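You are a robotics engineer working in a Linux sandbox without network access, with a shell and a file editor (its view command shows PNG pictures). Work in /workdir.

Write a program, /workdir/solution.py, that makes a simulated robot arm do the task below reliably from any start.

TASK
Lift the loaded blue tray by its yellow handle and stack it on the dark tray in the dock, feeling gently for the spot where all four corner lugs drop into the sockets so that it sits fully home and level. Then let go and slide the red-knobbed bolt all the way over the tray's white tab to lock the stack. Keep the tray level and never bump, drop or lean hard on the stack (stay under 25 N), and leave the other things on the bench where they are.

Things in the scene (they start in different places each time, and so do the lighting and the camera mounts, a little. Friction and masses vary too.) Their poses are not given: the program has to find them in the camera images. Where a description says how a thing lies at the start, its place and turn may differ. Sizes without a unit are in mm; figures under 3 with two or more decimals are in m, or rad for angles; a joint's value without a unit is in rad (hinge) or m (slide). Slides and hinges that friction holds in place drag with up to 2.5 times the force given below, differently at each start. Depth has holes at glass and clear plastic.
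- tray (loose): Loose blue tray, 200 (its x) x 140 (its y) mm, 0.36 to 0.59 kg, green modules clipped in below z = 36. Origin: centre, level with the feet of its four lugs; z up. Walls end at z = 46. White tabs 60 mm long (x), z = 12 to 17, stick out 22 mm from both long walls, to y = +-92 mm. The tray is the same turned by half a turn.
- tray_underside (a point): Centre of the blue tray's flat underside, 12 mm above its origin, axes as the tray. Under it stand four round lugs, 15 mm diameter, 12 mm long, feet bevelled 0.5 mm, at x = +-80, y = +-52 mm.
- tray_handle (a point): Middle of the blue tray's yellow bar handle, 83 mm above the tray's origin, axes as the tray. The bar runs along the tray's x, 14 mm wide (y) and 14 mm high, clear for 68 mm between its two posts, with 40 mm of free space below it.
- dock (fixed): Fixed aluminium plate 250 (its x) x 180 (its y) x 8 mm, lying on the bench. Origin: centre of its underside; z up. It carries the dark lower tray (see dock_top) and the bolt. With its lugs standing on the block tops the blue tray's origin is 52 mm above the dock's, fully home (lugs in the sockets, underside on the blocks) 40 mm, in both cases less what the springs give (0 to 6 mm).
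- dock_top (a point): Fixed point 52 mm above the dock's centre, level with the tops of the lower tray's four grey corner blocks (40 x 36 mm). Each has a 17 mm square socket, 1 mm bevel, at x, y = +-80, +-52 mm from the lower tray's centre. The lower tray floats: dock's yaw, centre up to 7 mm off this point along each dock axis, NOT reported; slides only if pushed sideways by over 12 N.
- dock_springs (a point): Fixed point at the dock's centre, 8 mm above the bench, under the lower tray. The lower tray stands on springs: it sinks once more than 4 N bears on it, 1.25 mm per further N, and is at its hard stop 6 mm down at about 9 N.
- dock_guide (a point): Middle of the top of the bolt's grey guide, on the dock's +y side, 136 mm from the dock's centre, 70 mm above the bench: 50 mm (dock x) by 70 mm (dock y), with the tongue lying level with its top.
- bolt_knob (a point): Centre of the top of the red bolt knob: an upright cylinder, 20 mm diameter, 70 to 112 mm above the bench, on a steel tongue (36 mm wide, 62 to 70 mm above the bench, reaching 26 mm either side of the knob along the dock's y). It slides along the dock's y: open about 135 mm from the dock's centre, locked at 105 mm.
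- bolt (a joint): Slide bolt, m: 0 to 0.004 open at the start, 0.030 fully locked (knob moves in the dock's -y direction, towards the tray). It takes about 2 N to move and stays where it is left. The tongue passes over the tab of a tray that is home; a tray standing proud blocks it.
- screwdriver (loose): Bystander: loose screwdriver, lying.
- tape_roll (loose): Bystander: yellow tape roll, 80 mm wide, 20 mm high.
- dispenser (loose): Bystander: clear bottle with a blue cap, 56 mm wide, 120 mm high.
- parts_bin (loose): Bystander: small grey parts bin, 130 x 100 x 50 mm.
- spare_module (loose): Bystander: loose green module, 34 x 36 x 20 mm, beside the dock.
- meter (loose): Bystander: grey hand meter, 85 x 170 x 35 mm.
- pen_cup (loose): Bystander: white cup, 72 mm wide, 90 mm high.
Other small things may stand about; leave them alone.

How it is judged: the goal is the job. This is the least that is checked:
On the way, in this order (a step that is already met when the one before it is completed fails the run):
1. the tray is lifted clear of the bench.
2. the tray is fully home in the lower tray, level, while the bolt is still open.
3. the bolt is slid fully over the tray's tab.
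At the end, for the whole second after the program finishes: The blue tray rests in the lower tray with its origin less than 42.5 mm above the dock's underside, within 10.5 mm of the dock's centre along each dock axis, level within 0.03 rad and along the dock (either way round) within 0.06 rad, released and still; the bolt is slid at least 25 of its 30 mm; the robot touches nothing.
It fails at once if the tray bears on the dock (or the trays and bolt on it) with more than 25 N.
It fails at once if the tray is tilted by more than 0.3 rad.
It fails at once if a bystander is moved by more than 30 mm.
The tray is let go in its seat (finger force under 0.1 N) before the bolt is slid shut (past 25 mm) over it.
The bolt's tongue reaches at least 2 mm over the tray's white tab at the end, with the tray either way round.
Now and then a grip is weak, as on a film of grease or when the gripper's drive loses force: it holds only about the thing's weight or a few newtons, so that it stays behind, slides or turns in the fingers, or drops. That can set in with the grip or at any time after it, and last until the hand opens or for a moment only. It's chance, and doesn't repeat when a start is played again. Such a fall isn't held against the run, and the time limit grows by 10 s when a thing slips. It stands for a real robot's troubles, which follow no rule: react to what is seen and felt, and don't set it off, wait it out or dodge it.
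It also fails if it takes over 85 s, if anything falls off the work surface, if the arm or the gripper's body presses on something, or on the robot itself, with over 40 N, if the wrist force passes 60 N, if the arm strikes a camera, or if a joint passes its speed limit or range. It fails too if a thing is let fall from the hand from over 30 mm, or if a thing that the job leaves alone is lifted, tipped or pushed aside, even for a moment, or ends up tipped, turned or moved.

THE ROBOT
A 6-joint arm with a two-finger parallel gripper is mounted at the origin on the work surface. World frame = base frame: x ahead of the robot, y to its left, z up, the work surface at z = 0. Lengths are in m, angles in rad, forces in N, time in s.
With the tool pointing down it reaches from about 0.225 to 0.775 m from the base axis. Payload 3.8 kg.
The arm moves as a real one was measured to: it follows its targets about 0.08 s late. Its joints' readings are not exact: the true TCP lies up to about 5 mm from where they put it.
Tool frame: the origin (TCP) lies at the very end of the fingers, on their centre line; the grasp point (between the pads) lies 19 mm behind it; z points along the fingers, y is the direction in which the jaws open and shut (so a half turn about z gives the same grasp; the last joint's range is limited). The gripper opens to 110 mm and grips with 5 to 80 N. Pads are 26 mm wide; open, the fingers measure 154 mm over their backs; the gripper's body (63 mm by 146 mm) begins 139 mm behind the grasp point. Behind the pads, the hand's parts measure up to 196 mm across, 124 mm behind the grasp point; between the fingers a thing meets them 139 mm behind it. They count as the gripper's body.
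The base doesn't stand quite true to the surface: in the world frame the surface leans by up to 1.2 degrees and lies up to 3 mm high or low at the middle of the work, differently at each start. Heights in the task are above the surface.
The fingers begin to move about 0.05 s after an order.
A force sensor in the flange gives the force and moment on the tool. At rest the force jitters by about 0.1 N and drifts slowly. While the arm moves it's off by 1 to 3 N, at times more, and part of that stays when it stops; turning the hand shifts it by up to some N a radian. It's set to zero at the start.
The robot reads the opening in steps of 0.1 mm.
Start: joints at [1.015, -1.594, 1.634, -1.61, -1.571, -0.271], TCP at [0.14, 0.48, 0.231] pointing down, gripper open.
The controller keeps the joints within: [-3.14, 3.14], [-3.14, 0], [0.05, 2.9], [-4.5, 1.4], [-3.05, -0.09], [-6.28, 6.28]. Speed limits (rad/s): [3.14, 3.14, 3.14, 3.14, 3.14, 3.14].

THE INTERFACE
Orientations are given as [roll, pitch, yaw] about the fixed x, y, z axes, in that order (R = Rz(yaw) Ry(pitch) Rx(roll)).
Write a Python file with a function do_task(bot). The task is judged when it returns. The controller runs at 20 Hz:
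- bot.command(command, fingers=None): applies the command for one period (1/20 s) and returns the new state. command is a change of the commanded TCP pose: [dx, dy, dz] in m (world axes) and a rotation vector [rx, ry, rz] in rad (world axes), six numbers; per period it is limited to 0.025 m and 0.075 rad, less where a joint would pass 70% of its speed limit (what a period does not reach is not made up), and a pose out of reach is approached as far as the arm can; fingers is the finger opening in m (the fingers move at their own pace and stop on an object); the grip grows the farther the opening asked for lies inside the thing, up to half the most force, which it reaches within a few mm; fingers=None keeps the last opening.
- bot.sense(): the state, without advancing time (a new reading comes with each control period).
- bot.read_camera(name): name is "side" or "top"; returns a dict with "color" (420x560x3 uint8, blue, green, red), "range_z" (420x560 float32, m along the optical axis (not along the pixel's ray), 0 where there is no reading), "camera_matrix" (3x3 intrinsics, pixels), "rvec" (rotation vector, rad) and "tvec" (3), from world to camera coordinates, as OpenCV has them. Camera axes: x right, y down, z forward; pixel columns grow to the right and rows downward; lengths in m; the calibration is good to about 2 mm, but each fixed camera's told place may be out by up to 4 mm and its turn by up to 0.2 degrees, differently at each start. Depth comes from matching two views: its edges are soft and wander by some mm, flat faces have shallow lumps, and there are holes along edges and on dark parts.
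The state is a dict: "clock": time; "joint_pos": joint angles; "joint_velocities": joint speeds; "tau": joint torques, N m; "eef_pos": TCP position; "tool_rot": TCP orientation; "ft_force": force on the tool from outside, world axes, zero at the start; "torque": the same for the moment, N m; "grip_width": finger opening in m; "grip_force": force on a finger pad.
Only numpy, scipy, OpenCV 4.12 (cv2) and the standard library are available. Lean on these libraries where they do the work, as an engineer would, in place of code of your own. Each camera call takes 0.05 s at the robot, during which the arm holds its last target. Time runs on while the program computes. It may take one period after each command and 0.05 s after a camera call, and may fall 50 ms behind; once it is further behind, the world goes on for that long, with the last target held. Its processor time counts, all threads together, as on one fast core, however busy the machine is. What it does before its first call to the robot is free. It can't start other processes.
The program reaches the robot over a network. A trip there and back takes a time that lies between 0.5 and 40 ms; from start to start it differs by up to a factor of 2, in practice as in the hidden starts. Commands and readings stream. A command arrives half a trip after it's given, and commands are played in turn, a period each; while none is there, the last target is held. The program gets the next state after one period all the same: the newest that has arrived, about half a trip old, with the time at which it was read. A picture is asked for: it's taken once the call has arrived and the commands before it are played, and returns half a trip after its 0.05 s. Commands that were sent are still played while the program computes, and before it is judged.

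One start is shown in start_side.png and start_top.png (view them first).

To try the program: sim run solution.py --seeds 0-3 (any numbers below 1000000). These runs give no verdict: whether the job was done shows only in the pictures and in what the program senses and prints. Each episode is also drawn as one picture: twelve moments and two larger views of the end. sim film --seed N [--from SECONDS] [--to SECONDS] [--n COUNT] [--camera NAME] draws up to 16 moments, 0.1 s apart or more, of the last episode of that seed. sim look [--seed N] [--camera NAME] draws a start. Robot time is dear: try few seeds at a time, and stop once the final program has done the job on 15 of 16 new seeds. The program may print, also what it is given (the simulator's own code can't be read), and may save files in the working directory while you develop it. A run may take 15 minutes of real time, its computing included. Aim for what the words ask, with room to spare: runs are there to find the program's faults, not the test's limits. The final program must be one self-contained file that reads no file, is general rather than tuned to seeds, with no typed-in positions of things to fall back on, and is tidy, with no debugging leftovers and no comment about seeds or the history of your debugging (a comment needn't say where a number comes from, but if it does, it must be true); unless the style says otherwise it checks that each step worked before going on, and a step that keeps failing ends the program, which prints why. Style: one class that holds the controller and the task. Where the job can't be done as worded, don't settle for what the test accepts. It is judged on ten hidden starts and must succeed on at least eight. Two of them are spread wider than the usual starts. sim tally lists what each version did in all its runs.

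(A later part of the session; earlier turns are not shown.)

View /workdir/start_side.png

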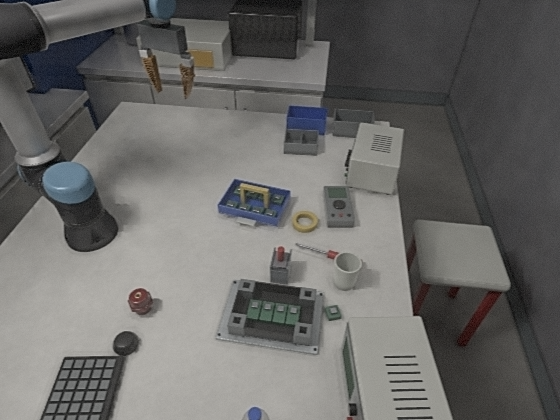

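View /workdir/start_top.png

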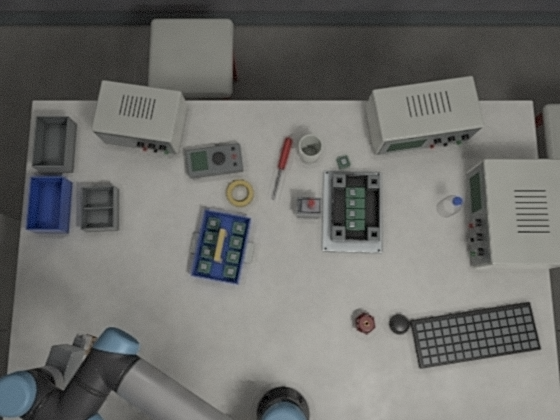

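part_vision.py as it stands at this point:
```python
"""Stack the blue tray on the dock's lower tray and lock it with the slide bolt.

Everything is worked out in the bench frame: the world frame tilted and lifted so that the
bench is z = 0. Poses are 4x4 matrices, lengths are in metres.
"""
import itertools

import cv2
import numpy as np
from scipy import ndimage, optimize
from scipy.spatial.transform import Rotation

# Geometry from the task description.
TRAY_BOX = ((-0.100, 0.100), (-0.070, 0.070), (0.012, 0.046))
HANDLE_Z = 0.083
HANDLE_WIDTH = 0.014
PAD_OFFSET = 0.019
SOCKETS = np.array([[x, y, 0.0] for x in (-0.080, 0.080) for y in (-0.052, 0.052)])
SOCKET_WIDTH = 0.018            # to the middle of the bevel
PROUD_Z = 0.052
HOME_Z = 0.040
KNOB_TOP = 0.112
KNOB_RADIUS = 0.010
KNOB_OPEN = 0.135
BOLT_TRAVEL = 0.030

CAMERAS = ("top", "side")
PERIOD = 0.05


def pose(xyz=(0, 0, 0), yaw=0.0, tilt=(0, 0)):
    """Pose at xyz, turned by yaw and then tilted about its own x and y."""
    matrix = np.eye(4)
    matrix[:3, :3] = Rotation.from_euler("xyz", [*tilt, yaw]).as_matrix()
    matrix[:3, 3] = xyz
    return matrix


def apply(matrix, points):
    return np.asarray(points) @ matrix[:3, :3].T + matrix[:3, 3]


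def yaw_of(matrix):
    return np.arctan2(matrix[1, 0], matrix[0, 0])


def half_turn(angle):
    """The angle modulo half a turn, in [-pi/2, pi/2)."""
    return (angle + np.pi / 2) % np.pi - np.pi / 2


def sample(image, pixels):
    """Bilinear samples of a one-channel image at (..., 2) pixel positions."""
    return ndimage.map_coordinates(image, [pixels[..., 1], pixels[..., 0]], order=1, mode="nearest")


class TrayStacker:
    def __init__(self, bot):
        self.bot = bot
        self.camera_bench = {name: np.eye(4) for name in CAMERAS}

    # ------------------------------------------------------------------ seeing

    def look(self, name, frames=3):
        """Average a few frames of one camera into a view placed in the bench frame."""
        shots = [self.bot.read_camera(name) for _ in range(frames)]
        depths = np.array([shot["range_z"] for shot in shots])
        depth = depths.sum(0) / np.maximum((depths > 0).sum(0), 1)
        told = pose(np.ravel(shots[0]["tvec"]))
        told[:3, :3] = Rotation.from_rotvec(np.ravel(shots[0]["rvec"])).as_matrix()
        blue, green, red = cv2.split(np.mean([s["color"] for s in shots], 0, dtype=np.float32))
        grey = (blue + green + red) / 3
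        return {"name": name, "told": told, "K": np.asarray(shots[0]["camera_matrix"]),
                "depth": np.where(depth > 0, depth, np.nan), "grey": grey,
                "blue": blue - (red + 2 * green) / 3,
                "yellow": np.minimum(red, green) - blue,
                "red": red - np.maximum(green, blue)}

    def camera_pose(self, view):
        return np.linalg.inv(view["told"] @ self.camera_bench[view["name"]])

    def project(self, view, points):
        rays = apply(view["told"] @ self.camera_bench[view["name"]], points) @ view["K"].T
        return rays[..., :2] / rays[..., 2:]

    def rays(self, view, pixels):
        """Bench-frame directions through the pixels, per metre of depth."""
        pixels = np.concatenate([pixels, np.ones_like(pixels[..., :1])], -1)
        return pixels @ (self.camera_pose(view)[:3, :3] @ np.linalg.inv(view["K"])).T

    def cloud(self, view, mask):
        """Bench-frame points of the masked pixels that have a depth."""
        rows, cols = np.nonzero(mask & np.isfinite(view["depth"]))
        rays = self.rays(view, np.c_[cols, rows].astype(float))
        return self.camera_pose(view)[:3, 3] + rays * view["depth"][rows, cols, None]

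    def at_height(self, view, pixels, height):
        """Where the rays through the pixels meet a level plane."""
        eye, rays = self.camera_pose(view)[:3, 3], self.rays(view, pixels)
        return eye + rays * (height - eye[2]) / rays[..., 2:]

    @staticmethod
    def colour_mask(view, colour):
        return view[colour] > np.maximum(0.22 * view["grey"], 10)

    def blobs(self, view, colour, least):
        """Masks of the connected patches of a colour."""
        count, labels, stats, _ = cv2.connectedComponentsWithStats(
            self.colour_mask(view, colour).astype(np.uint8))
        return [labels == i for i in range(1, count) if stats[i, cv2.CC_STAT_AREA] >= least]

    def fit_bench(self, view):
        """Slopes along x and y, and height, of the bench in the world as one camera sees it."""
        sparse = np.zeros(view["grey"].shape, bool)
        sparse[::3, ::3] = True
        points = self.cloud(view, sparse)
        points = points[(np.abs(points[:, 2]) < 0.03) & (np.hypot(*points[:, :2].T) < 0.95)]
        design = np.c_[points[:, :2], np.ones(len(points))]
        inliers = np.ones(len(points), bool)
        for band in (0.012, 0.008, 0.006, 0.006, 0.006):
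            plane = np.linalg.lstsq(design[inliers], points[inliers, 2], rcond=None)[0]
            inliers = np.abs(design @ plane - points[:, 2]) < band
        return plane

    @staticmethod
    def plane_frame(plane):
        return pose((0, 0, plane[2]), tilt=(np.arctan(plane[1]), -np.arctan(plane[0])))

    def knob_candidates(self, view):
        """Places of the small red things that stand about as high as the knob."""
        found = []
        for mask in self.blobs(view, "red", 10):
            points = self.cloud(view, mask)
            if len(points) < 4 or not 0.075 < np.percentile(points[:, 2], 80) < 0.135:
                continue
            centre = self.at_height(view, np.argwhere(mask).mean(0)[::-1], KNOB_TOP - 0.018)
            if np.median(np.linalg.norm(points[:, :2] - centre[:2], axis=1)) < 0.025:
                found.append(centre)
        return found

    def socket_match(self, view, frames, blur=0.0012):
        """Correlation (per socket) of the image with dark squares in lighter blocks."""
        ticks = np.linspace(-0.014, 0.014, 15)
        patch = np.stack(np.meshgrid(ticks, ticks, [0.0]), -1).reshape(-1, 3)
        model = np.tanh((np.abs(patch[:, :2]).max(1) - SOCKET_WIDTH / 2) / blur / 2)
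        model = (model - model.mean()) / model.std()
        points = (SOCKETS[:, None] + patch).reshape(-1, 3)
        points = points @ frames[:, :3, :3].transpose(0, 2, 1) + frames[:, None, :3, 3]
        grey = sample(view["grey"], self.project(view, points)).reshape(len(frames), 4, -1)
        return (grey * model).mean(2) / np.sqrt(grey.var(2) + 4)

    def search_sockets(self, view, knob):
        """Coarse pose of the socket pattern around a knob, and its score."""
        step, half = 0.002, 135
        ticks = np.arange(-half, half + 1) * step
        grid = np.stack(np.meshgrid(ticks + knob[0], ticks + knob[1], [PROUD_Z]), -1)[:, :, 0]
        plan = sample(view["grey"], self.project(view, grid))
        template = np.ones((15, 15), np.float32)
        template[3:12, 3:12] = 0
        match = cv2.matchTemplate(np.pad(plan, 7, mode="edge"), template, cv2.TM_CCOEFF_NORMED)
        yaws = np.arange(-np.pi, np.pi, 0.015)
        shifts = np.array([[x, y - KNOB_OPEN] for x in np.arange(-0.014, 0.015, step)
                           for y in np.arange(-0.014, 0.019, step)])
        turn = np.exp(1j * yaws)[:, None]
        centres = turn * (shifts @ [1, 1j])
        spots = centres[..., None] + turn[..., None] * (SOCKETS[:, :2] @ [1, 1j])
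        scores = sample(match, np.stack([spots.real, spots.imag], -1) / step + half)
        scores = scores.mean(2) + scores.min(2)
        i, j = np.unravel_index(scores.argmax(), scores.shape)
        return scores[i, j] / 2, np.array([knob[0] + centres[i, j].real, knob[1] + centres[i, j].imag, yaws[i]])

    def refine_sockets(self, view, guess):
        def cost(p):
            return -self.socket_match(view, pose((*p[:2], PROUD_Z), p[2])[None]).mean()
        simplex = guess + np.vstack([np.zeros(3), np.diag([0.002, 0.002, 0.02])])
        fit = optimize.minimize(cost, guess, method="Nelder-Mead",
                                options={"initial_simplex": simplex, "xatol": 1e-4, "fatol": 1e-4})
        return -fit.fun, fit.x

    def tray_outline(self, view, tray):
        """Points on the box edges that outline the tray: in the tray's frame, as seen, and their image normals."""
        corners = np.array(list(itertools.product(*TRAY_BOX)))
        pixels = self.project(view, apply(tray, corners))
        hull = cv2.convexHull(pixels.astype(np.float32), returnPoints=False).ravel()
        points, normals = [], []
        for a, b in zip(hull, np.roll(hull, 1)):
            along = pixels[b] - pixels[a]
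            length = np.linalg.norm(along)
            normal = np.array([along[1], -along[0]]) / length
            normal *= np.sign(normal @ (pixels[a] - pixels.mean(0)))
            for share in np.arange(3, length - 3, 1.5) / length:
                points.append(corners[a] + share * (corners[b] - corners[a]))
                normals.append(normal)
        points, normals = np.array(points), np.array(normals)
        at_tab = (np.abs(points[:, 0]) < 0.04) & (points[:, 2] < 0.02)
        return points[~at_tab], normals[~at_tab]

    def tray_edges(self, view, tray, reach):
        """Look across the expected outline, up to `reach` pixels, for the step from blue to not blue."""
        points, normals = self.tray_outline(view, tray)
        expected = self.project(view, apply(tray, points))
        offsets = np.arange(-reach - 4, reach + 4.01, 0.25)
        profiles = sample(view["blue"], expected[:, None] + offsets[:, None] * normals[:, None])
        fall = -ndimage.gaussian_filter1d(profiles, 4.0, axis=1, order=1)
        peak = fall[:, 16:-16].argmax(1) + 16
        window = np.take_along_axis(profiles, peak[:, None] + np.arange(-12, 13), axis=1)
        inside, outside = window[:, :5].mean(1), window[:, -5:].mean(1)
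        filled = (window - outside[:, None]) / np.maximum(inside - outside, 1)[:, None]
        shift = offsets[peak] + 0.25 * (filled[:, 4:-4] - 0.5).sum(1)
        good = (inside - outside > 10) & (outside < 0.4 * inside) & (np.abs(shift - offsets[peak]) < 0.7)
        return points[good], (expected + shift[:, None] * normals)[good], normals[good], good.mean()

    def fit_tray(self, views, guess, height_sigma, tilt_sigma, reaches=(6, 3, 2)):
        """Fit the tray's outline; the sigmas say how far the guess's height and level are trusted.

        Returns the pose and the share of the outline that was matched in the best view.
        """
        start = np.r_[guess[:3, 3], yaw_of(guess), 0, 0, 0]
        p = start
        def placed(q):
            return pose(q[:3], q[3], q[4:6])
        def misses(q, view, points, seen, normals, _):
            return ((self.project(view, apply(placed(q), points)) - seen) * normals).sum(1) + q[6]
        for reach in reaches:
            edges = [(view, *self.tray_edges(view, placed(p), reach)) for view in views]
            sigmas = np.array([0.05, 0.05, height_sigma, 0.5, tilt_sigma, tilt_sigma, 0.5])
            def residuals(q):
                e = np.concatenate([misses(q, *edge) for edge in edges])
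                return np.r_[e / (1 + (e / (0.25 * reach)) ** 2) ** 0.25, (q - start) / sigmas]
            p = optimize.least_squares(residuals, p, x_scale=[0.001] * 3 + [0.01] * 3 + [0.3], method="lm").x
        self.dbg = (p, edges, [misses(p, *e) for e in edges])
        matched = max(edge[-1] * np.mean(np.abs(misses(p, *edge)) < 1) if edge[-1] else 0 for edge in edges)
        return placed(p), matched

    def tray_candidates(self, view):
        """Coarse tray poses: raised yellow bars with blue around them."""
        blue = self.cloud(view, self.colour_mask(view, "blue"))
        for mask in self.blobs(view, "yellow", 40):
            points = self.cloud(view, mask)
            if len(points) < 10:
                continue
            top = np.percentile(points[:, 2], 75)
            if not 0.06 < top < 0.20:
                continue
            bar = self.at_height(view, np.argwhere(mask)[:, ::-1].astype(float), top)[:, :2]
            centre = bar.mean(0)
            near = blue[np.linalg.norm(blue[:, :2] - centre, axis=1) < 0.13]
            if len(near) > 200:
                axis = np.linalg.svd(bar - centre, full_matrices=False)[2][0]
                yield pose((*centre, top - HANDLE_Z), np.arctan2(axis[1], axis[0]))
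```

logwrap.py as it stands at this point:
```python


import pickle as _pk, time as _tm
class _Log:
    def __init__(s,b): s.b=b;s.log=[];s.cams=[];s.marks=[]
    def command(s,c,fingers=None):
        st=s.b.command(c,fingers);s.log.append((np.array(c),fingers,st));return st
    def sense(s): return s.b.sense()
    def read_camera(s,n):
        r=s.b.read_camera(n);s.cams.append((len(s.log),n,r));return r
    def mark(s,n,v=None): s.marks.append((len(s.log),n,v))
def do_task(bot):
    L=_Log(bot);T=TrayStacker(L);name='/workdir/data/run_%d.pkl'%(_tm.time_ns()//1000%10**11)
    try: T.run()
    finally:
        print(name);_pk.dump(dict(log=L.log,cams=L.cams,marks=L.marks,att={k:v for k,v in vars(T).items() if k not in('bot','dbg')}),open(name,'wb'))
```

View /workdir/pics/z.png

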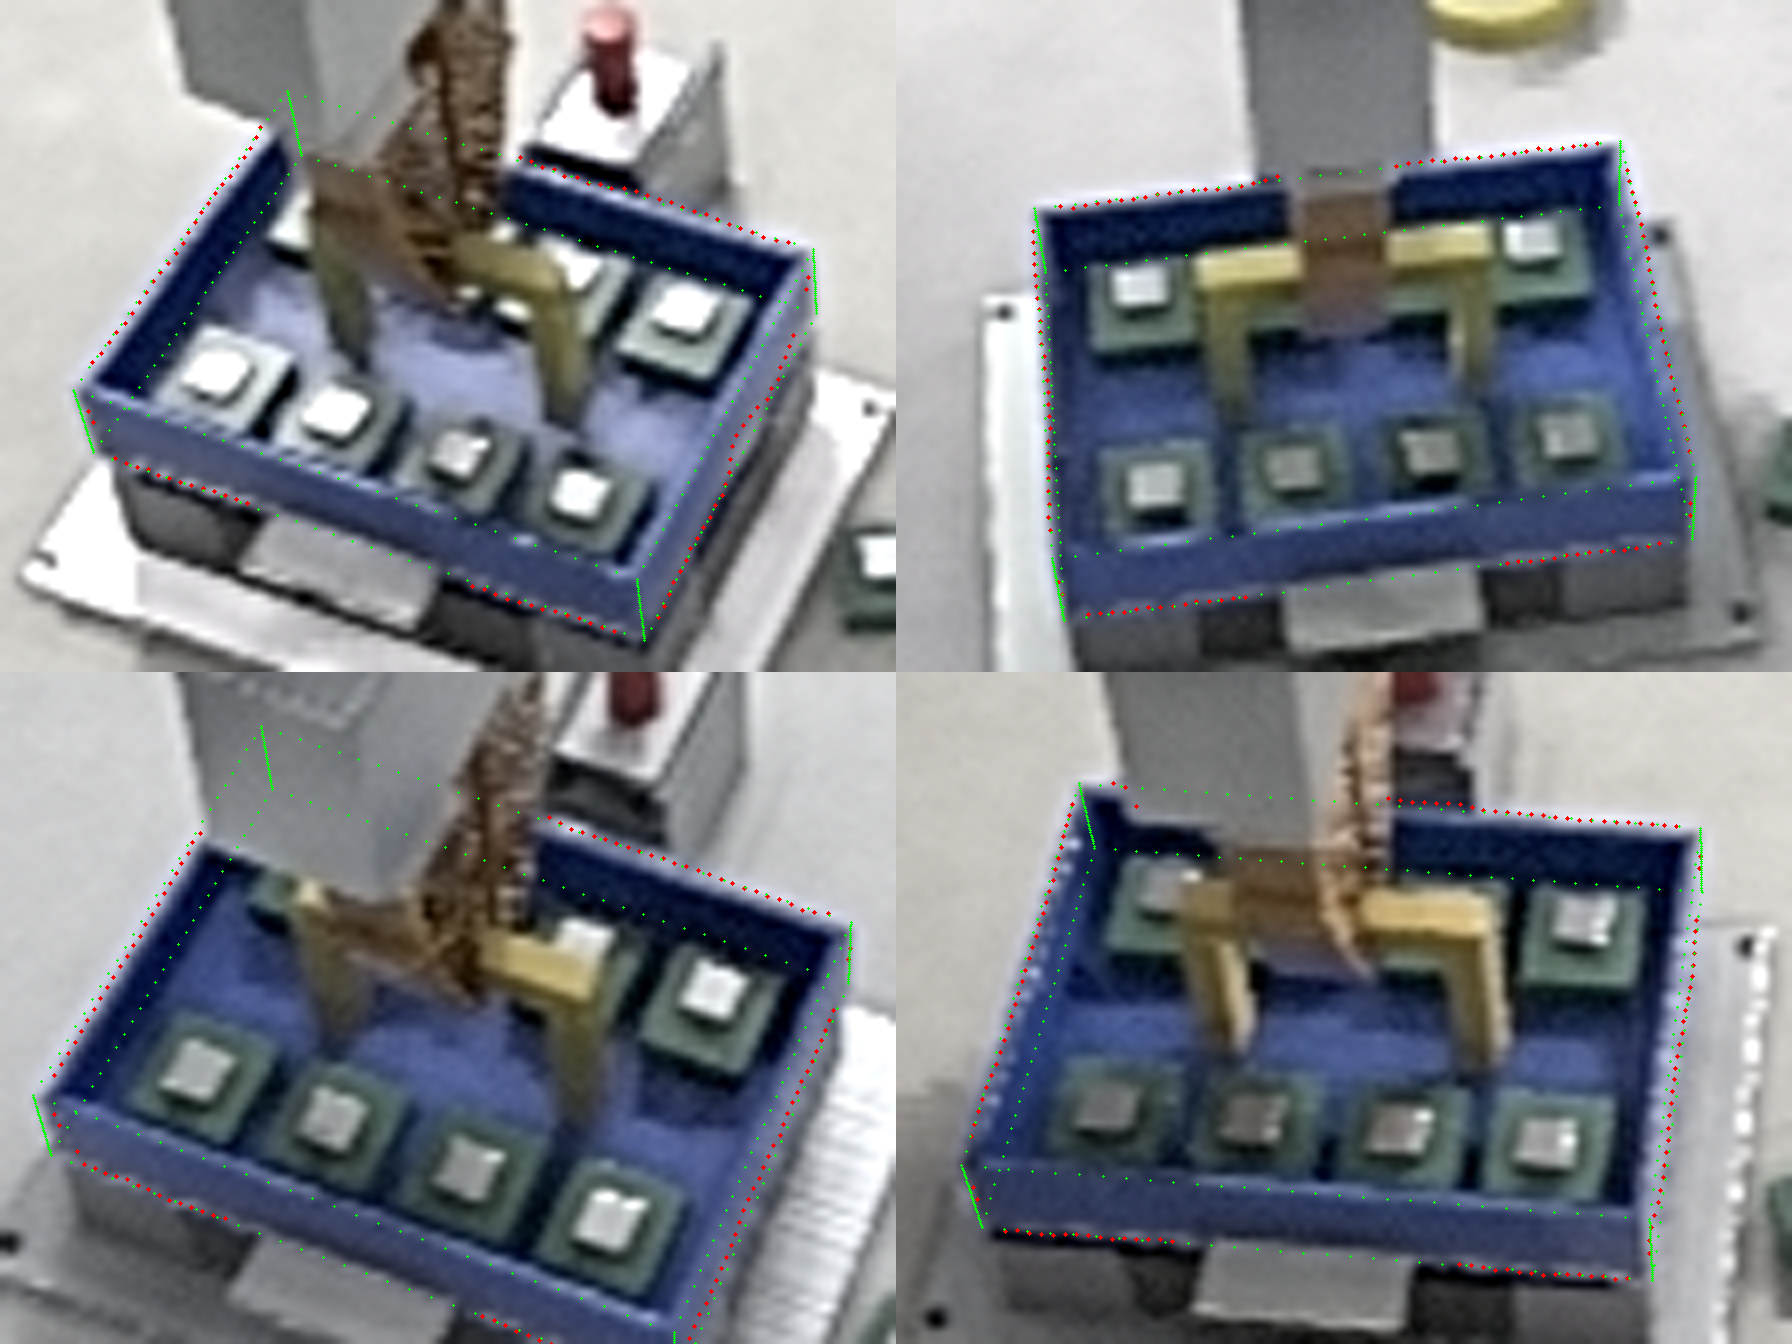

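```bash
cd /workdir; cat > t2.py <<'E'
import pickle,glob,time
from part_vision import *
import part_vision as pv
np.set_printoptions(precision=1,suppress=True,linewidth=160)
class B:
    def __init__(s,d): s.d=d;s.i=0
    def read_camera(s,n): s.i+=1;return s.d[n][s.i%5]
for f in sorted(glob.glob('data/cap*')):
    T=TrayStacker(B(pickle.load(open(f,'rb'))))
    for c in CAMERAS:
        v=T.look(c);T.camera_bench[c]=T.plane_frame(T.fit_bench(v))
        if c=='top':
            g=T.search_sockets(v,T.knob_candidates(v)[0])[1];tg=next(T.tray_candidates(v));tg[2,3]=0
        s,g=T.refine_sockets(v,g);F=pose((*g[:2],PROUD_Z),g[2]);R=[]
        for i in range(4):
            R.append(optimize.minimize(lambda p:-T.socket_match(v,(F@pose((p[0]/1e3,p[1]/1e3,0)))[None])[0,i],[0,0],method='Nelder-Mead',options={'initial_simplex':[[0,0],[1,0],[0,1]]}).x)
        R=np.array(R);print(c,R.ravel(),'dLx,dLy',(R[2:,0].mean()-R[:2,0].mean()).round(1),(R[1::2,1].mean()-R[::2,1].mean()).round(1),end=' ')
        tr,m=T.fit_tray([v],tg,1e-4,1e-3);_,P,seen,N,_=T.dbg[1][0];e=-(T.dbg[2][0]-T.dbg[0][6])
        keys={}
        for p,x in zip(P,e): keys.setdefault(''.join(n+('+' if p[k]==TRAY_BOX[k][1] else '-') for k,n in enumerate('xyz') if p[k] in TRAY_BOX[k]),[]).append(x)
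        print({k:float(np.median(x).round(1)) for k,x in keys.items()})
E
python3 t2.py
```

```text
top [ 0.1 -0.2 -0.2  0.3  0.1 -0.4  0.1  0.3] dLx,dLy 0.1 0.7 {'y+z-': 0.6, 'x+z-': 0.5, 'y-z+': 0.5, 'x-z+': 0.4}
side [ 0.3 -0.1  0.2  0.  -0.2  0.2 -0.2 -0.2] dLx,dLy -0.5 -0.2 {'x-y+': -0.5, 'y+z-': -0.0, 'x+y+': -0.4, 'x+z+': -0.0, 'y-z+': -0.2, 'x-z+': 0.1}
top [ 0.1  0.1  0.1 -0.1 -0.2 -0.2 -0.1  0.2] dLx,dLy -0.3 0.1 {'y+z-': 0.3, 'x+z-': 0.5, 'y-z+': 0.3, 'x-z+': 0.5}
side [-0.1  0.1  0.  -0.2 -0.   0.1  0.1  0. ] dLx,dLy 0.1 -0.2 {'y-z+': 0.4, 'x-y-': -0.7, 'x-z-': 0.2, 'y+z-': 0.3, 'x+y+': -0.9, 'x+z+': 0.0}
top [-0.1 -0.  -0.  -0.1  0.1  0.   0.1  0. ] dLx,dLy 0.2 -0.0 {'x-z-': 0.1, 'y+z-': 0.9, 'x+z+': 0.1, 'y-z+': 0.6}
side [ 0.3  0.3  0.5 -0.2 -0.3  0.3 -0.3 -0.2] dLx,dLy -0.7 -0.5 {'x+z+': -0.1, 'x+y-': -0.4, 'y-z-': -0.4, 'x-z-': 2.1, 'x-y+': -1.0, 'y+z+': -0.2}
top [ 0.   0.1 -0.5  0.1  0.2 -0.   0.2 -0.1] dLx,dLy 0.5 -0.0 {'x+z-': 0.3, 'y-z-': 0.3, 'x-z+': 0.3, 'y+z+': 0.3}
side [-0.  -0.   0.   0.2  0.1 -0.2 -0.2  0.2] dLx,dLy -0.0 0.3 {'x+y+': -0.5, 'x+z-': -0.2, 'y-z-': 0.4, 'x-y-': 0.1, 'x-z+': -0.0, 'y+z+': 0.2}
top [ 0.1 -0.  -0.1  0.1 -0.  -0.2  0.   0.1] dLx,dLy -0.0 0.2 {'x-z-': 0.2, 'y+z+': 0.5, 'x+z+': 0.2, 'y-z+': 0.5}
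side [-0.  -0.   0.2 -0.  -0.1  0.2 -0.1 -0.1] dLx,dLy -0.2 -0.1 {'x+y-': -0.4, 'y-z-': -0.1, 'x-z-': -0.2, 'x-y+': -1.1, 'y+z+': -0.0, 'x+z+': -0.2}
top [-0.4 -0.6  0.3  0.1 -0.1 -0.2  0.2  0.5] dLx,dLy 0.1 0.8 {'x+z-': 0.2, 'y-z+': 0.6, 'x-z+': 0.2, 'y+z+': 0.6}
side [ 0.1 -0.2 -0.2  0.4  0.1 -0.4  0.   0.3] dLx,dLy 0.1 0.6 {'x-y+': -0.1, 'y+z-': 0.2, 'x+z-': -0.1, 'x+y-': -0.0, 'y-z+': 0.3, 'x-z+': -0.2}
top [-0.1  0.  -0.2  0.   0.2 -0.3  0.1  0.2] dLx,dLy 0.3 0.3 {'x+z-': 0.4, 'y-z+': 1.0, 'x-z+': -0.1, 'y+z+': 0.9}
side [-0.1  0.1 -0.2  0.1  0.5 -0.3 -0.1  0.1] dLx,dLy 0.4 0.2 {'x-y+': 0.2, 'y+z-': 0.0, 'x+z-': 0.2, 'x+y-': -0.8, 'y-z+': 0.3, 'x-z+': 0.0}
top [-0.4 -0.2 -0.4  0.3  0.7 -0.1  0.4 -0. ] dLx,dLy 1.0 0.3 {'y+z-': 0.5, 'x+z-': 0.3, 'y-z+': 0.4, 'x-z+': 0.3}
side [-0.1 -0.4 -0.4  0.6  0.3 -0.3  0.3  0.3] dLx,dLy 0.5 0.8 {'x-z+': 0.3, 'x-y+': -0.4, 'y+z-': 0.0, 'x+z-': -0.1, 'x+y-': 0.5, 'y-z+': 0.1}
```

```bash
cd /workdir; cat > solution.py <<'E'
"""Stack the blue tray on the dock's lower tray and lock it with the slide bolt.

The cameras find the bench, the sockets, the knob and the tray. The held tray is lined up with
the sockets by eye, pressed lightly on the sprung lower tray and slid in a spiral until its lugs
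drop in. Once it is seen to be home, a finger pad pushes the bolt to its end stop.

Everything is worked out in the bench frame: the world frame tilted and lifted so that the bench
is z = 0. Poses are 4x4 matrices with z up (the hand's too); units are m, rad, N and s.
"""
import itertools

import cv2
import numpy as np
from scipy import ndimage, optimize
from scipy.spatial.transform import Rotation

# Geometry from the task description.
TRAY_BOX = ((-0.100, 0.100), (-0.070, 0.070), (0.012, 0.046))
HANDLE_Z = 0.083
HANDLE_WIDTH = 0.014
GRASP_Z = HANDLE_Z - 0.019      # TCP above the tray's origin with the pads on the bar
SOCKETS = np.array([[x, y, 0.0] for x in (-0.080, 0.080) for y in (-0.052, 0.052)])
SOCKET_WIDTH = 0.018            # to the middle of the bevel
PROUD_Z = 0.052
HOME_Z = 0.040
KNOB_TOP = 0.112
KNOB_RADIUS = 0.010
KNOB_OPEN = 0.135
BOLT_TRAVEL = 0.030
CAMERAS = ("top", "side")
PERIOD = 0.05

ATTEMPTS = 4
OPENING = 0.050                 # fingers around the bar or the knob
CLEARANCE = 0.025               # between the carried tray and what it passes over
PRESS_FORCE = 6.2               # sinks the springs by more than the bevels are deep
SNAG_FORCE = 7.0                # sideways: above sliding friction, below what shifts the lower tray
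BOLT_STOP_FORCE = 9.0
SEARCH_RADIUS = 0.006
SEARCH_PITCH = 0.0018
FEEL_SPEED = 0.008


def pose(xyz=(0, 0, 0), yaw=0.0, tilt=(0, 0)):
    """Pose at xyz, turned by yaw and then tilted about its own x and y."""
    matrix = np.eye(4)
    matrix[:3, :3] = Rotation.from_euler("xyz", [*tilt, yaw]).as_matrix()
    matrix[:3, 3] = xyz
    return matrix


def apply(matrix, points):
    return np.asarray(points) @ matrix[:3, :3].T + matrix[:3, 3]


def angles(matrix):
    """Roll, pitch and yaw of a pose."""
    return Rotation.from_matrix(matrix[:3, :3]).as_euler("xyz")


def turn_between(start, goal):
    return Rotation.from_matrix(goal[:3, :3] @ start[:3, :3].T).as_rotvec()


def facing(matrix, reference):
    """The pose or its half turn, whichever points more like the reference."""
    return matrix if matrix[:3, 0] @ reference[:3, 0] >= 0 else matrix @ pose(yaw=np.pi)


def at_z(matrix, height):
    return pose((0, 0, height - matrix[2, 3])) @ matrix


def sample(image, pixels):
    """Bilinear samples of a one-channel image at (..., 2) pixel positions."""
    return ndimage.map_coordinates(image, [pixels[..., 1], pixels[..., 0]], order=1, mode="nearest")


class TrayStacker:
    """The controller and the task. A step that keeps failing raises RuntimeError."""

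    def __init__(self, bot):
        self.bot = bot
        self.state = bot.sense()
        self.bench = np.eye(4)      # the bench frame in the robot's world, and in each camera's
        self.camera_bench = {name: np.eye(4) for name in CAMERAS}
        self.target = None          # commanded hand pose
        self.park = None            # hand pose that leaves both cameras a free view
        self.dock = None            # on the bench under the middle of the sockets, dock axes
        self.knob = None
        self.scenery = None         # points on whatever stands on the bench
        self.held = None            # the tray in the hand's frame

    def report(self, text):
        print(f"{self.state['clock']:5.1f} s  {text}")

    # ------------------------------------------------------------------ cameras

    def look(self, name, frames=2):
        """Average a few frames of one camera into depth, grey and colour-strength images."""
        shots = [self.bot.read_camera(name) for _ in range(frames)]
        depths = np.array([shot["range_z"] for shot in shots])
        depth = depths.sum(0) / np.maximum((depths > 0).sum(0), 1)
        told = pose(np.ravel(shots[0]["tvec"]))
        told[:3, :3] = Rotation.from_rotvec(np.array(shots[0]["rvec"]).ravel()).as_matrix()
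        blue, green, red = cv2.split(np.mean([shot["color"] for shot in shots], 0, dtype=np.float32))
        return {"name": name, "told": told, "K": np.asarray(shots[0]["camera_matrix"]),
                "depth": depth, "grey": (blue + green + red) / 3,
                "blue": blue - (red + 2 * green) / 3,
                "yellow": np.minimum(red, green) - blue,
                "red": red - np.maximum(green, blue)}

    def look_both(self, frames=2):
        return [self.look(name, frames) for name in CAMERAS]

    def to_camera(self, view):
        return view["told"] @ self.camera_bench[view["name"]]

    def project(self, view, points):
        rays = apply(self.to_camera(view), points) @ view["K"].T
        return rays[..., :2] / rays[..., 2:]

    def rays(self, view, mask):
        """The camera's place and its rays through the masked pixels, per metre of depth."""
        camera = np.linalg.inv(self.to_camera(view))
        rows, cols = np.nonzero(mask)
        pixels = np.c_[cols, rows, np.ones(len(rows))]
        return camera[:3, 3], pixels @ (camera[:3, :3] @ np.linalg.inv(view["K"])).T

    def cloud(self, view, mask):
        """Points of the masked pixels that have a depth."""
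        mask = mask & (view["depth"] > 0)
        eye, rays = self.rays(view, mask)
        return eye + rays * view["depth"][mask][:, None]

    def on_level(self, view, mask, height):
        """Where the rays through the masked pixels meet a level plane."""
        eye, rays = self.rays(view, mask)
        return eye + rays * (height - eye[2]) / rays[:, 2:]

    @staticmethod
    def coloured(view, colour):
        return view[colour] > np.maximum(0.22 * view["grey"], 10)

    def blobs(self, view, colour, least):
        """Masks of the patches of a colour that have at least so many pixels."""
        count, labels, stats, _ = cv2.connectedComponentsWithStats(self.coloured(view, colour).astype(np.uint8))
        return [labels == i for i in range(1, count) if stats[i, cv2.CC_STAT_AREA] >= least]

    # ------------------------------------------------------------------ bench and dock

    def fit_bench(self, view):
        """Slopes along x and y, and height, of the bench in the world as one camera sees it."""
        sparse = np.zeros(view["grey"].shape, bool)
        sparse[::3, ::3] = True
        points = self.cloud(view, sparse)
        points = points[(np.abs(points[:, 2]) < 0.03) & (np.hypot(*points[:, :2].T) < 0.95)]
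        design = np.c_[points[:, :2], np.ones(len(points))]
        inliers = np.ones(len(points), bool)
        for band in (0.012, 0.008, 0.006, 0.006, 0.006):
            plane = np.linalg.lstsq(design[inliers], points[inliers, 2], rcond=None)[0]
            inliers = np.abs(design @ plane - points[:, 2]) < band
        return plane

    def find_knobs(self, view):
        """Places of the small red things that stand about as high as the knob."""
        found = []
        for mask in self.blobs(view, "red", 10):
            points = self.cloud(view, mask)
            if len(points) < 4 or not 0.07 < np.percentile(points[:, 2], 80) < 0.135:
                continue
            centre = self.on_level(view, mask, KNOB_TOP - 0.018).mean(0)
            if np.median(np.linalg.norm(points[:, :2] - centre[:2], axis=1)) < 0.025:
                found.append(centre)
        return found

    def search_sockets(self, view, knob):
        """Score and coarse (x, y, yaw) of the best pattern of four dark squares beside a knob."""
        step, half = 0.002, 135
        ticks = np.arange(-half, half + 1) * step
        grid = np.stack(np.meshgrid(ticks + knob[0], ticks + knob[1], [PROUD_Z]), -1)[:, :, 0]
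        plan = np.pad(sample(view["grey"], self.project(view, grid)), 7, mode="edge")
        template = np.pad(np.zeros((9, 9), np.float32), 3, constant_values=1)
        match = cv2.matchTemplate(plan, template, cv2.TM_CCOEFF_NORMED)
        yaws = np.arange(-np.pi, np.pi, 0.015)
        turns = np.exp(1j * yaws)[:, None]
        centres = turns * [x + 1j * (y - KNOB_OPEN) for x in np.arange(-0.014, 0.015, step)
                           for y in np.arange(-0.014, 0.019, step)]
        spots = centres[..., None] + turns[..., None] * (SOCKETS[:, :2] @ [1, 1j])
        scores = sample(match, np.stack([spots.real, spots.imag], -1) / step + half)
        scores = (scores.mean(2) + scores.min(2)) / 2
        i, j = np.unravel_index(scores.argmax(), scores.shape)
        return scores[i, j], np.array([knob[0] + centres[i, j].real, knob[1] + centres[i, j].imag, yaws[i]])

    def fit_sockets(self, view, guess):
        """Correlation and fine (x, y, yaw) of the socket pattern near a guess."""
        ticks = np.linspace(-0.014, 0.014, 15)
        patch = np.stack(np.meshgrid(ticks, ticks, [0.0]), -1).reshape(-1, 3)
        model = np.tanh((np.abs(patch[:, :2]).max(1) - SOCKET_WIDTH / 2) / 0.0024)
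        model = (model - model.mean()) / model.std()

        def cost(p):
            points = apply(pose((*p[:2], PROUD_Z), p[2]), SOCKETS[:, None] + patch)
            grey = sample(view["grey"], self.project(view, points))
            return -np.mean((grey * model).mean(1) / np.sqrt(grey.var(1) + 4))

        shifts = itertools.product(np.linspace(-0.012, 0.012, 7), repeat=2)
        start = min((guess + [x, y, 0] for x, y in shifts), key=cost)
        simplex = start + np.vstack([np.zeros(3), np.diag([0.002, 0.002, 0.02])])
        fit = optimize.minimize(cost, start, method="Nelder-Mead",
                                options={"initial_simplex": simplex, "xatol": 1e-4, "fatol": 1e-4})
        return -fit.fun, fit.x

    def find_dock(self, views):
        """Find the sockets and the knob, and shift the cameras so that they agree on the sockets."""
        found = [(*self.search_sockets(views[0], knob), knob) for knob in self.find_knobs(views[0])]
        if not found:
            return False
        _, guess, knob = max(found, key=lambda item: item[0])
        scores, fits = zip(*(self.fit_sockets(view, guess) for view in views))
        if min(scores) < 0.65:
            return False
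        x, y, yaw = np.mean(fits, 0)
        self.dock = pose((x, y, 0), yaw)
        shifts = [pose((*fit[:2], 0), fit[2]) @ np.linalg.inv(self.dock) for fit in fits]
        for name, shift in zip(CAMERAS, shifts):
            self.camera_bench[name] = self.camera_bench[name] @ shift
        self.knob = apply(np.linalg.inv(shifts[0]), knob)
        return True

    def survey(self):
        """Measure the bench, the dock and the scenery before the arm moves."""
        views = self.look_both(4)
        planes = [self.fit_bench(view) for view in views]
        *frames, self.bench = [pose((0, 0, height), tilt=np.arctan([along_y, -along_x]))
                               for along_x, along_y, height in (*planes, np.mean(planes, 0))]
        self.camera_bench = dict(zip(CAMERAS, frames))
        if not (self.find_dock(views) or any(self.find_dock(self.look_both(4)) for _ in range(2))):
            raise RuntimeError("the dock's knob and four sockets were not found")
        points = self.cloud(views[0], True)
        self.scenery = points[(points[:, 2] > 0.03) & (points[:, 2] < 0.20)]
        self.target = self.hand()
        self.park = pose(self.target[:3, 3]) @ facing(pose(yaw=angles(self.dock)[2]), self.target)
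        self.report(f"dock at {self.dock[:2, 3].round(4)}, yaw {angles(self.dock)[2]:.3f}")

    # ------------------------------------------------------------------ tray

    def tray_outline(self, view, tray):
        """Points (tray frame) on the level edges that outline the tray, and their image normals."""
        corners = np.array(list(itertools.product(*TRAY_BOX)))
        pixels = self.project(view, apply(tray, corners))
        hull = cv2.convexHull(pixels.astype(np.float32), returnPoints=False).ravel()
        points, normals = [], []
        for a, b in zip(hull, np.roll(hull, 1)):
            if corners[a, 2] != corners[b, 2]:
                continue
            along = pixels[b] - pixels[a]
            length = np.linalg.norm(along)
            normal = np.array([along[1], -along[0]]) / length
            normal *= np.sign(normal @ (pixels[a] - pixels.mean(0)))
            for share in np.arange(4, length - 4, 1.5) / length:
                points.append(corners[a] + share * (corners[b] - corners[a]))
                normals.append(normal)
        points, normals = np.array(points), np.array(normals)
        at_tab = (np.abs(points[:, 0]) < 0.04) & (points[:, 2] < 0.02)
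        return points[~at_tab], normals[~at_tab]

    def tray_edges(self, view, tray, reach):
        """Look across the expected outline, up to `reach` pixels, for the step out of the blue.

        Returns the outline points that were found, their pixels, their normals and their share.
        """
        points, normals = self.tray_outline(view, tray)
        expected = self.project(view, apply(tray, points))
        offsets = np.arange(-reach - 4, reach + 4.01, 0.25)
        profiles = sample(view["blue"], expected[:, None] + offsets[:, None] * normals[:, None])
        steepest = ndimage.gaussian_filter1d(profiles, 4.0, axis=1, order=1)[:, 16:-16].argmin(1) + 16
        window = np.take_along_axis(profiles, steepest[:, None] + np.arange(-12, 13), axis=1)
        inside, outside = window[:, :5].mean(1), window[:, -5:].mean(1)
        filled = (window - outside[:, None]) / np.maximum(inside - outside, 1)[:, None]
        to_half_level = 0.25 * (filled[:, 4:-4] - 0.5).sum(1)
        seen = expected + (offsets[steepest] + to_half_level)[:, None] * normals
        good = (inside - outside > 10) & (outside < 0.4 * inside) & (np.abs(to_half_level) < 0.7)
        return points[good], seen[good], normals[good], good.mean()

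    def fit_tray(self, views, guess, free=()):
        """Fit the tray's outline: x, y, yaw and whichever of "z", "roll", "pitch" are free.

        Returns the pose and the share of the outline that it explains in the better view.
        """
        # Parameters: x, y, z, roll, pitch, yaw and the pixels by which blur swells the outline.
        start = np.r_[guess[:3, 3], angles(guess), 0.0]
        sigmas = np.array([0.05, 0.05, 0.02 if "z" in free else 1e-5, 0.1 if "roll" in free else 1e-4,
                           0.1 if "pitch" in free else 1e-4, 0.5, 0.2])

        def placed(p):
            return pose(p[:3], p[5], p[3:5])

        def misses(p, view, points, seen, normals, _):
            return ((self.project(view, apply(placed(p), points)) - seen) * normals).sum(1) + p[6]

        def residuals(p, edges, scale):
            errors = np.concatenate([misses(p, *edge) for edge in edges])
            return np.r_[errors / (1 + (errors / scale) ** 2) ** 0.25, (p - start) / sigmas]

        fit = start
        for reach in (7, 4, 2):
            edges = [(view, *self.tray_edges(view, placed(fit), reach)) for view in views]
            fit = optimize.least_squares(residuals, fit, args=(edges, reach / 4), method="lm",
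                                         x_scale="jac", ftol=1e-4).x
        return placed(fit), max(edge[-1] * np.mean(np.abs(misses(fit, *edge)) < 1) if edge[-1] else 0.0
                                for edge in edges)

    def tray_guesses(self, view):
        """Coarse tray poses: raised yellow bars with blue around them."""
        blue = self.cloud(view, self.coloured(view, "blue"))
        for mask in self.blobs(view, "yellow", 40):
            heights = self.cloud(view, mask)[:, 2]
            top = np.percentile(heights, 75) if len(heights) >= 5 else HANDLE_Z
            bar = self.on_level(view, mask, top)[:, :2]
            centre = bar.mean(0)
            if 0.05 < top < 0.22 and np.sum(np.linalg.norm(blue[:, :2] - centre, axis=1) < 0.13) > 200:
                axis = np.linalg.svd(bar - centre, full_matrices=False)[2][0]
                yield pose((*centre, max(top - HANDLE_Z, 0)), np.arctan2(axis[1], axis[0]))

    def find_tray(self):
        """Pose of the tray wherever it rests: on the bench, on the dock or askew on something."""
        for _ in range(3):
            views = self.look_both()
            fits = [self.fit_tray(views, guess, ("z", "roll", "pitch")) for guess in self.tray_guesses(views[0])]
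            tray, share = max(fits, key=lambda fit: fit[1], default=(None, 0))
            if share < 0.5:
                continue
            level = pose(tray[:3, 3], angles(tray)[2])
            askew = np.abs(angles(tray)[:2]).max() > 0.08
            if tray[2, 3] < 0.009 and not askew:
                tray, _ = self.fit_tray(views, at_z(level, 0))
            elif not askew:
                tray, _ = self.fit_tray(views, level, ("z",))
            self.report(f"tray at {tray[:3, 3].round(4)}, angles {angles(tray).round(3)}")
            return tray
        raise RuntimeError("the tray was not found")

    def is_home(self, tray):
        offset = np.linalg.inv(self.dock) @ facing(tray, self.dock)
        return (np.hypot(*offset[:2, 3]) < 0.006 and np.abs(angles(offset)).max() < 0.04
                and abs(offset[2, 3] - HOME_Z) < (PROUD_Z - HOME_Z) / 2 - 0.001)

    # ------------------------------------------------------------------ arm

    def hand(self):
        roll, pitch, yaw = self.state["tool_rot"]
        tool = pose(self.state["eef_pos"], yaw, (roll, pitch))
        return np.linalg.inv(self.bench) @ tool @ pose(tilt=(np.pi, 0))

    def force(self):
        return np.asarray(self.state["ft_force"]) @ self.bench[:3, :3]

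    def step(self, target, fingers=None):
        """Command a hand pose for one period."""
        old, new = self.bench @ self.target, self.bench @ target
        self.state = self.bot.command(np.r_[new[:3, 3] - old[:3, 3], turn_between(old, new)], fingers)
        self.target = target

    def settle(self, seconds=0.3, fingers=None):
        """Hold still, and return the force at the end."""
        forces = []
        for _ in range(round(seconds / PERIOD)):
            self.step(self.target, fingers)
            forces.append(self.force())
        return np.mean(forces[-3:], 0)

    def move(self, goal, speed=0.25, limit=20.0, stop=lambda: False):
        """Move smoothly in a line. False if the force changed by `limit` or `stop` cut it short."""
        start, rest = self.target, self.force()
        shift, turn = goal[:3, 3] - start[:3, 3], turn_between(start, goal)
        length = np.linalg.norm(shift)
        seconds = max(1.5 * length / speed, 1.3 * np.linalg.norm(turn), np.sqrt(6 * length), 0.1)
        for t in np.linspace(0, 1, int(np.ceil(seconds / PERIOD)) + 1)[1:]:
            share = t * t * (3 - 2 * t)
            target = pose(start[:3, 3] + share * shift)
            target[:3, :3] = Rotation.from_rotvec(share * turn).as_matrix() @ start[:3, :3]
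            self.step(target)
            if stop() or np.linalg.norm(self.force() - rest) > limit:
                return False
        return True

    def travel(self, goal):
        """Move the empty hand through free space."""
        if not self.move(goal):
            raise RuntimeError("the hand ran into something")

    def let_go(self):
        """Open the fingers and rise clear of the handle and the knob."""
        self.settle(0.4, OPENING)
        self.travel(at_z(self.target, max(self.target[2, 3] + 0.04, 0.17)))

    def go_park(self):
        self.travel(at_z(self.target, max(self.target[2, 3], self.park[2, 3])))
        self.travel(self.park)
        self.settle(0.2)

    # ------------------------------------------------------------------ picking and carrying

    def lost(self):
        return self.state["grip_width"] < HANDLE_WIDTH / 2

    def weak(self):
        return self.lost() or self.state["grip_force"] < 20

    def grasp(self, tray):
        """Straddle the handle, centre the hand on it by touch, so as not to drag the tray, and grip."""
        grip = facing(tray, self.park) @ pose((0, 0, GRASP_Z))
        self.step(self.target, OPENING)
        self.travel(at_z(grip, grip[2, 3] + 0.08))
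        if not self.move(grip, speed=0.08, limit=8.0):
            return False
        self.settle(0.3, 0.038)
        rest = np.array(self.state["torque"])
        for opening in np.arange(0.038, 0.010, -0.001):
            self.step(self.target, opening)
            moment = (self.state["torque"] - rest) @ (self.bench @ grip)[:3, 0]
            if abs(moment) > 0.1:
                gap = max(self.state["grip_width"] - HANDLE_WIDTH, 0) / 2
                self.move(grip @ pose((0, np.copysign(gap, moment), 0)))
                self.settle(0.1)
                break
        self.settle(0.5, 0.0)
        return not self.weak() and self.state["grip_width"] < HANDLE_WIDTH + 0.004

    def lift(self, tray):
        """Raise the tray a little, and check by weight and by eye that it came along."""
        self.held = pose((0, 0, -GRASP_Z))
        low, unloaded = self.target, self.settle(0.15)
        before, _ = self.fit_tray([self.look("side")], at_z(self.hand() @ self.held, tray[2, 3]))
        self.move(pose((0, 0, 0.02)) @ low, speed=0.06, stop=self.weak)
        weight = (unloaded - self.settle())[2]
        after, _ = self.fit_tray([self.look("side")], pose(self.target[:3, 3] - low[:3, 3]) @ before)
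        slide = np.linalg.norm(after[:2, 3] - before[:2, 3])
        self.report(f"lifting: weight {weight:.1f} N, seen to slide {slide * 1000:.1f} mm")
        if not self.weak() and weight > 2.0 and slide < 0.003:
            return True
        self.set_down(low[2, 3])
        return False

    def set_down(self, height):
        """Lower the hand to a height, or until the tray in it is felt to stand."""
        hanging = self.settle(0.15)
        self.move(at_z(self.target, height), speed=0.04,
                  stop=lambda: self.lost() or (self.force() - hanging)[2] > 4.0)

    def carry_height(self):
        """Height for the tray's feet that clears everything between it and the dock."""
        start, way = self.target[:2, 3], self.dock[:2, 3] - self.target[:2, 3]
        if np.linalg.norm(way) < 0.015:
            return PROUD_Z + CLEARANCE
        points = self.scenery[:, :2] - start
        shares = np.clip(points @ way / (way @ way), 0, 1)
        heights = self.scenery[np.linalg.norm(points - shares[:, None] * way, axis=1) < 0.135, 2]
        return max(KNOB_TOP, np.sort(heights)[-40:][0]) + CLEARANCE

    def over_seat(self, height):
        """Hand pose that holds the tray level over the sockets with its origin at a height."""
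        return at_z(facing(self.dock, self.park), height) @ np.linalg.inv(self.held)

    def carry(self):
        """Take the tray to the dock. If the grip gives way on the way up, put it back."""
        low, height = self.target[2, 3] - 0.02, self.carry_height()
        if not self.move(at_z(self.target, height + GRASP_Z), stop=self.weak):
            self.set_down(low)
            return False
        return (self.move(self.over_seat(height), speed=0.3, stop=self.lost)
                and self.move(self.over_seat(PROUD_Z + 0.03), speed=0.15, limit=8.0, stop=self.lost))

    # ------------------------------------------------------------------ seating

    def measure_hold(self):
        """See how the tray sits in the hand."""
        self.settle(0.25)
        views, expected = self.look_both(), self.hand() @ self.held
        tray, share = self.fit_tray(views, expected, ("z", "pitch"))
        change = np.linalg.inv(expected) @ tray
        if abs(change[2, 3]) > 0.006 or abs(angles(change)[1]) > 0.05:
            self.report(f"the tray has slipped {-change[2, 3] * 1000:.0f} mm and {angles(change)[1]:.2f} rad")
        else:
            tray, share = self.fit_tray(views[1:], expected)
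        if share < 0.3 or self.lost():
            return False
        held = np.linalg.inv(self.hand()) @ tray
        # The jaws square the bar more exactly than the cameras can tell its turn.
        self.held = pose(held[:3, 3], tilt=(0, angles(held)[1]))
        return True

    def tray_height(self):
        return (self.hand() @ self.held)[2, 3]

    def press(self, hanging):
        """Lower the tray, giving way sideways, until it bears on the dock with PRESS_FORCE."""
        steady = 0
        for _ in range(round(6.0 / PERIOD)):
            force = self.force() - hanging
            sideways = force[:2] - np.clip(force[:2], -1.2, 1.2)
            down = np.clip((PRESS_FORCE - force[2]) * 0.00013, -0.0004, FEEL_SPEED * PERIOD)
            self.step(pose((*np.clip(sideways * 0.00005, -0.0003, 0.0003), -down)) @ self.target)
            steady = steady + 1 if force[2] > PRESS_FORCE - 0.7 else 0
            if steady >= 5:
                return True
            if self.lost() or self.tray_height() < HOME_Z - 0.009:
                break
        return False

    def search(self, hanging):
        """Slide the pressed tray in a spiral until it drops home. False if it does not."""
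        centre, proud = self.target, self.tray_height()
        area_per_step = FEEL_SPEED * PERIOD * SEARCH_PITCH
        radii = np.sqrt(np.arange(0, np.pi * SEARCH_RADIUS ** 2, area_per_step) / np.pi)
        spiral = radii * np.exp(2j * np.pi * radii / SEARCH_PITCH)
        index = snags = 0
        while index < len(spiral) and snags < 4:
            spot = pose((spiral[index].real, spiral[index].imag, 0)) @ centre
            gap = spot[:2, 3] - self.target[:2, 3]
            distance = np.linalg.norm(gap)
            index += distance < 1.5 * FEEL_SPEED * PERIOD
            self.step(pose((*gap * min(1, FEEL_SPEED * PERIOD / max(distance, 1e-6)), 0)) @ self.target)
            force = self.force() - hanging
            if force[2] > PRESS_FORCE / 2 and np.linalg.norm(force[:2]) < SNAG_FORCE:
                continue
            if not self.press(hanging):
                return False
            if self.tray_height() < proud - 0.007:
                self.report(f"dropped in {np.linalg.norm((self.target - centre)[:2, 3]) * 1000:.1f} mm away")
                return True
            snags += 1
            index += 8
        return False

    def seat(self):
        """Line the tray up with the sockets and feel it home. It is left standing either way."""
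        if not (self.measure_hold() and self.move(self.over_seat(PROUD_Z + 0.012), 0.06, 6.0, self.lost)
                and self.measure_hold() and self.move(self.over_seat(PROUD_Z + 0.007), 0.03, 6.0, self.lost)):
            self.set_down(self.over_seat(HOME_Z)[2, 3])
            return False
        hanging = self.settle()
        if not self.press(hanging):
            return False
        self.report(f"touched down at {self.tray_height() * 1000:.1f} mm")
        return self.tray_height() < HOME_Z + 0.003 or self.search(hanging)

    def seen_home(self):
        """Check the released tray with the hand just above it."""
        self.settle(0.15)
        tray, share = self.fit_tray(self.look_both(), at_z(self.dock, HOME_Z), ("z", "pitch"))
        self.report(f"let go: tray seen at {tray[2, 3] * 1000:.1f} mm")
        return share > 0.4 and self.is_home(tray)

    def stack(self):
        """Get the tray home and let go of it, starting afresh from wherever a failed try leaves it."""
        tray = self.find_tray()
        for _ in range(ATTEMPTS):
            if np.abs(angles(tray)[:2]).max() > 0.6:
                raise RuntimeError("the tray lies too steeply to be picked up")
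            steps = (("grasp", lambda: self.grasp(tray)), ("lift", lambda: self.lift(tray)),
                     ("carry", self.carry), ("seating", self.seat))
            failed = next((name for name, step in steps if not step()), None)
            self.let_go()
            if not failed and self.seen_home():
                return
            failed = failed or "check of the seat"
            self.report(f"the {failed} failed")
            self.go_park()
            tray = self.find_tray()
            if self.is_home(tray):
                return
        raise RuntimeError(f"the tray is not home after {ATTEMPTS} tries; in the last the {failed} failed")

    # ------------------------------------------------------------------ bolt

    def push_bolt(self, knob):
        """Straddle the knob and push it with one pad. True if it came up against a stop."""
        inward = -self.dock[:3, 1]
        start = pose((*knob[:2], KNOB_TOP - 0.016)) @ facing(pose(yaw=angles(self.dock)[2]), self.park)
        stroke = OPENING / 2 - KNOB_RADIUS + BOLT_TRAVEL - (knob - self.knob) @ inward
        self.travel(at_z(start, 0.17))
        stopped, pushed = False, 0.0
        if self.move(start, speed=0.08, limit=8.0):
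            rest = self.settle()
            while not stopped and pushed < stroke + 0.012:
                advance = (0.02 if pushed < stroke - 0.012 else 0.006) * PERIOD
                self.step(pose(advance * inward) @ self.target)
                pushed += advance
                stopped = (rest - self.force()) @ inward > BOLT_STOP_FORCE
            self.move(pose(-0.008 * inward) @ self.target)
        self.travel(at_z(self.target, 0.17))
        return stopped

    def lock(self):
        """Shut the bolt, and see from the parked arm that it is shut over a seated tray."""
        knob = self.knob
        for _ in range(ATTEMPTS):
            stopped = self.push_bolt(knob)
            self.go_park()
            near = [k for k in self.find_knobs(self.look("top")) if np.linalg.norm(k - self.knob) < 0.05]
            if not near:
                raise RuntimeError("the bolt's knob can no longer be seen")
            knob = near[0]
            slid = (self.knob - knob) @ self.dock[:3, 1]
            self.report(f"bolt slid {slid * 1000:.1f} mm, stop felt: {stopped}")
            if not self.is_home(self.find_tray()):
                raise RuntimeError("the tray is not home under the bolt")
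            if stopped and slid > BOLT_TRAVEL - 0.007:
                return
        raise RuntimeError("the bolt does not slide all the way")

    def run(self):
        try:
            self.survey()
            self.stack()
            self.lock()
            self.report("done: the tray is home and locked")
        except RuntimeError as reason:
            self.report(f"giving up: {reason}")


def do_task(bot):
    TrayStacker(bot).run()
E
cat > logwrap.py <<'E'


import pickle as _pk, time as _tm
class _Log:
    def __init__(s,b): s.b=b;s.log=[];s.cams=[];s.marks=[]
    def command(s,c,fingers=None):
        st=s.b.command(c,fingers);s.log.append((np.array(c),fingers,st));return st
    def sense(s): return s.b.sense()
    def read_camera(s,n):
        r=s.b.read_camera(n);s.cams.append((len(s.log),n,r));return r
def do_task(bot):
    L=_Log(bot);T=TrayStacker(L);name='/workdir/data/run_%d.pkl'%(_tm.time_ns()//10%10**12)
    def wrap(n):
        f=getattr(TrayStacker,n)
        def g(self,*a):
            L.marks.append((len(L.log),n,None));r=f(self,*a)
            if n=='measure_hold': print('   held',(self.held[:3,3]*1e3).round(1))
            return r
        setattr(TrayStacker,n,g)
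    for n in 'grasp lift carry seat press search let_go push_bolt set_down measure_hold'.split(): wrap(n)
    try: T.run()
    finally:
        print(name);_pk.dump(dict(log=L.log,cams=L.cams,marks=L.marks,att={k:v for k,v in vars(T).items() if k not in('bot','dbg')}),open(name,'wb'))
E
cat > t3.py <<'E'
import pickle,glob,time
from solution import *
class B:
    def __init__(s,d): s.d=d;s.i=0
    def sense(s): return s.d['state']
    def read_camera(s,n): s.i+=1;return s.d[n][s.i%5]
for f in sorted(glob.glob('data/cap*')):
    t=time.process_time();T=TrayStacker(B(pickle.load(open(f,'rb'))));T.survey();tr=T.find_tray();V=T.look_both()
    a,s=T.fit_tray(V,tr,("z","roll","pitch"));T.target=tr;print('   free',a[2,3].round(4),angles(a).round(3),s,T.carry_height(),time.process_time()-t)
E
OMP_NUM_THREADS=1 python3 t3.py
```

```text
  0.0 s  dock at [ 0.5027 -0.2778], yaw -0.246
  0.0 s  tray at [0.3905 0.2405 0.    ], angles [ 0.    -0.    -2.975]
   free -0.0169 [ 2.550e-01 -2.000e-03 -2.976e+00] 0.9553571428571429 0.137 0.4819831299999999
  0.0 s  dock at [ 0.4382 -0.138 ], yaw -0.290
  0.0 s  tray at [0.5595 0.2096 0.    ], angles [ 0.    -0.     2.585]
   free 0.0036 [-0.003  0.007  2.584] 1.0 0.137 0.3695776270000002
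  0.0 s  dock at [ 0.4675 -0.2376], yaw 0.048
  0.0 s  tray at [ 0.5181  0.2632 -0.    ], angles [0.    0.    1.223]
   free -0.0027 [ 0.073 -0.013  1.227] 1.0 0.137 0.41711921100000016
  0.0 s  dock at [ 0.5293 -0.1559], yaw 0.271
  0.0 s  tray at [0.447  0.2312 0.    ], angles [-0.    -0.    -1.209]
   free 0.0018 [-0.014 -0.019 -1.211] 1.0 0.137 0.41875754099999973
  0.0 s  dock at [ 0.5474 -0.1595], yaw -0.129
  0.0 s  tray at [0.3611 0.2284 0.    ], angles [0.    0.    1.455]
   free 0.0002 [0.055 0.003 1.458] 1.0 0.137 0.45616539099999986
  0.0 s  dock at [ 0.5392 -0.1421], yaw -0.253
  0.0 s  tray at [0.4515 0.1828 0.    ], angles [-0.    -0.    -2.409]
   free 0.0046 [-1.000e-03 -1.300e-02 -2.405e+00] 0.9849624060150376 0.137 0.3373304049999999
  0.0 s  dock at [ 0.5519 -0.159 ], yaw -0.164
  0.0 s  tray at [0.4505 0.3122 0.    ], angles [ 0.    -0.    -2.217]
   free 0.0008 [ 4.000e-02 -1.000e-03 -2.223e+00] 0.9652173913043478 0.137 0.3786787620000003
  0.0 s  dock at [ 0.4681 -0.1532], yaw -0.074
  0.0 s  tray at [0.5549 0.3343 0.    ], angles [ 0.    -0.    -2.844]
   free 0.0023 [ 0.015 -0.009 -2.844] 0.9035087719298246 0.137 0.3856312559999999
```

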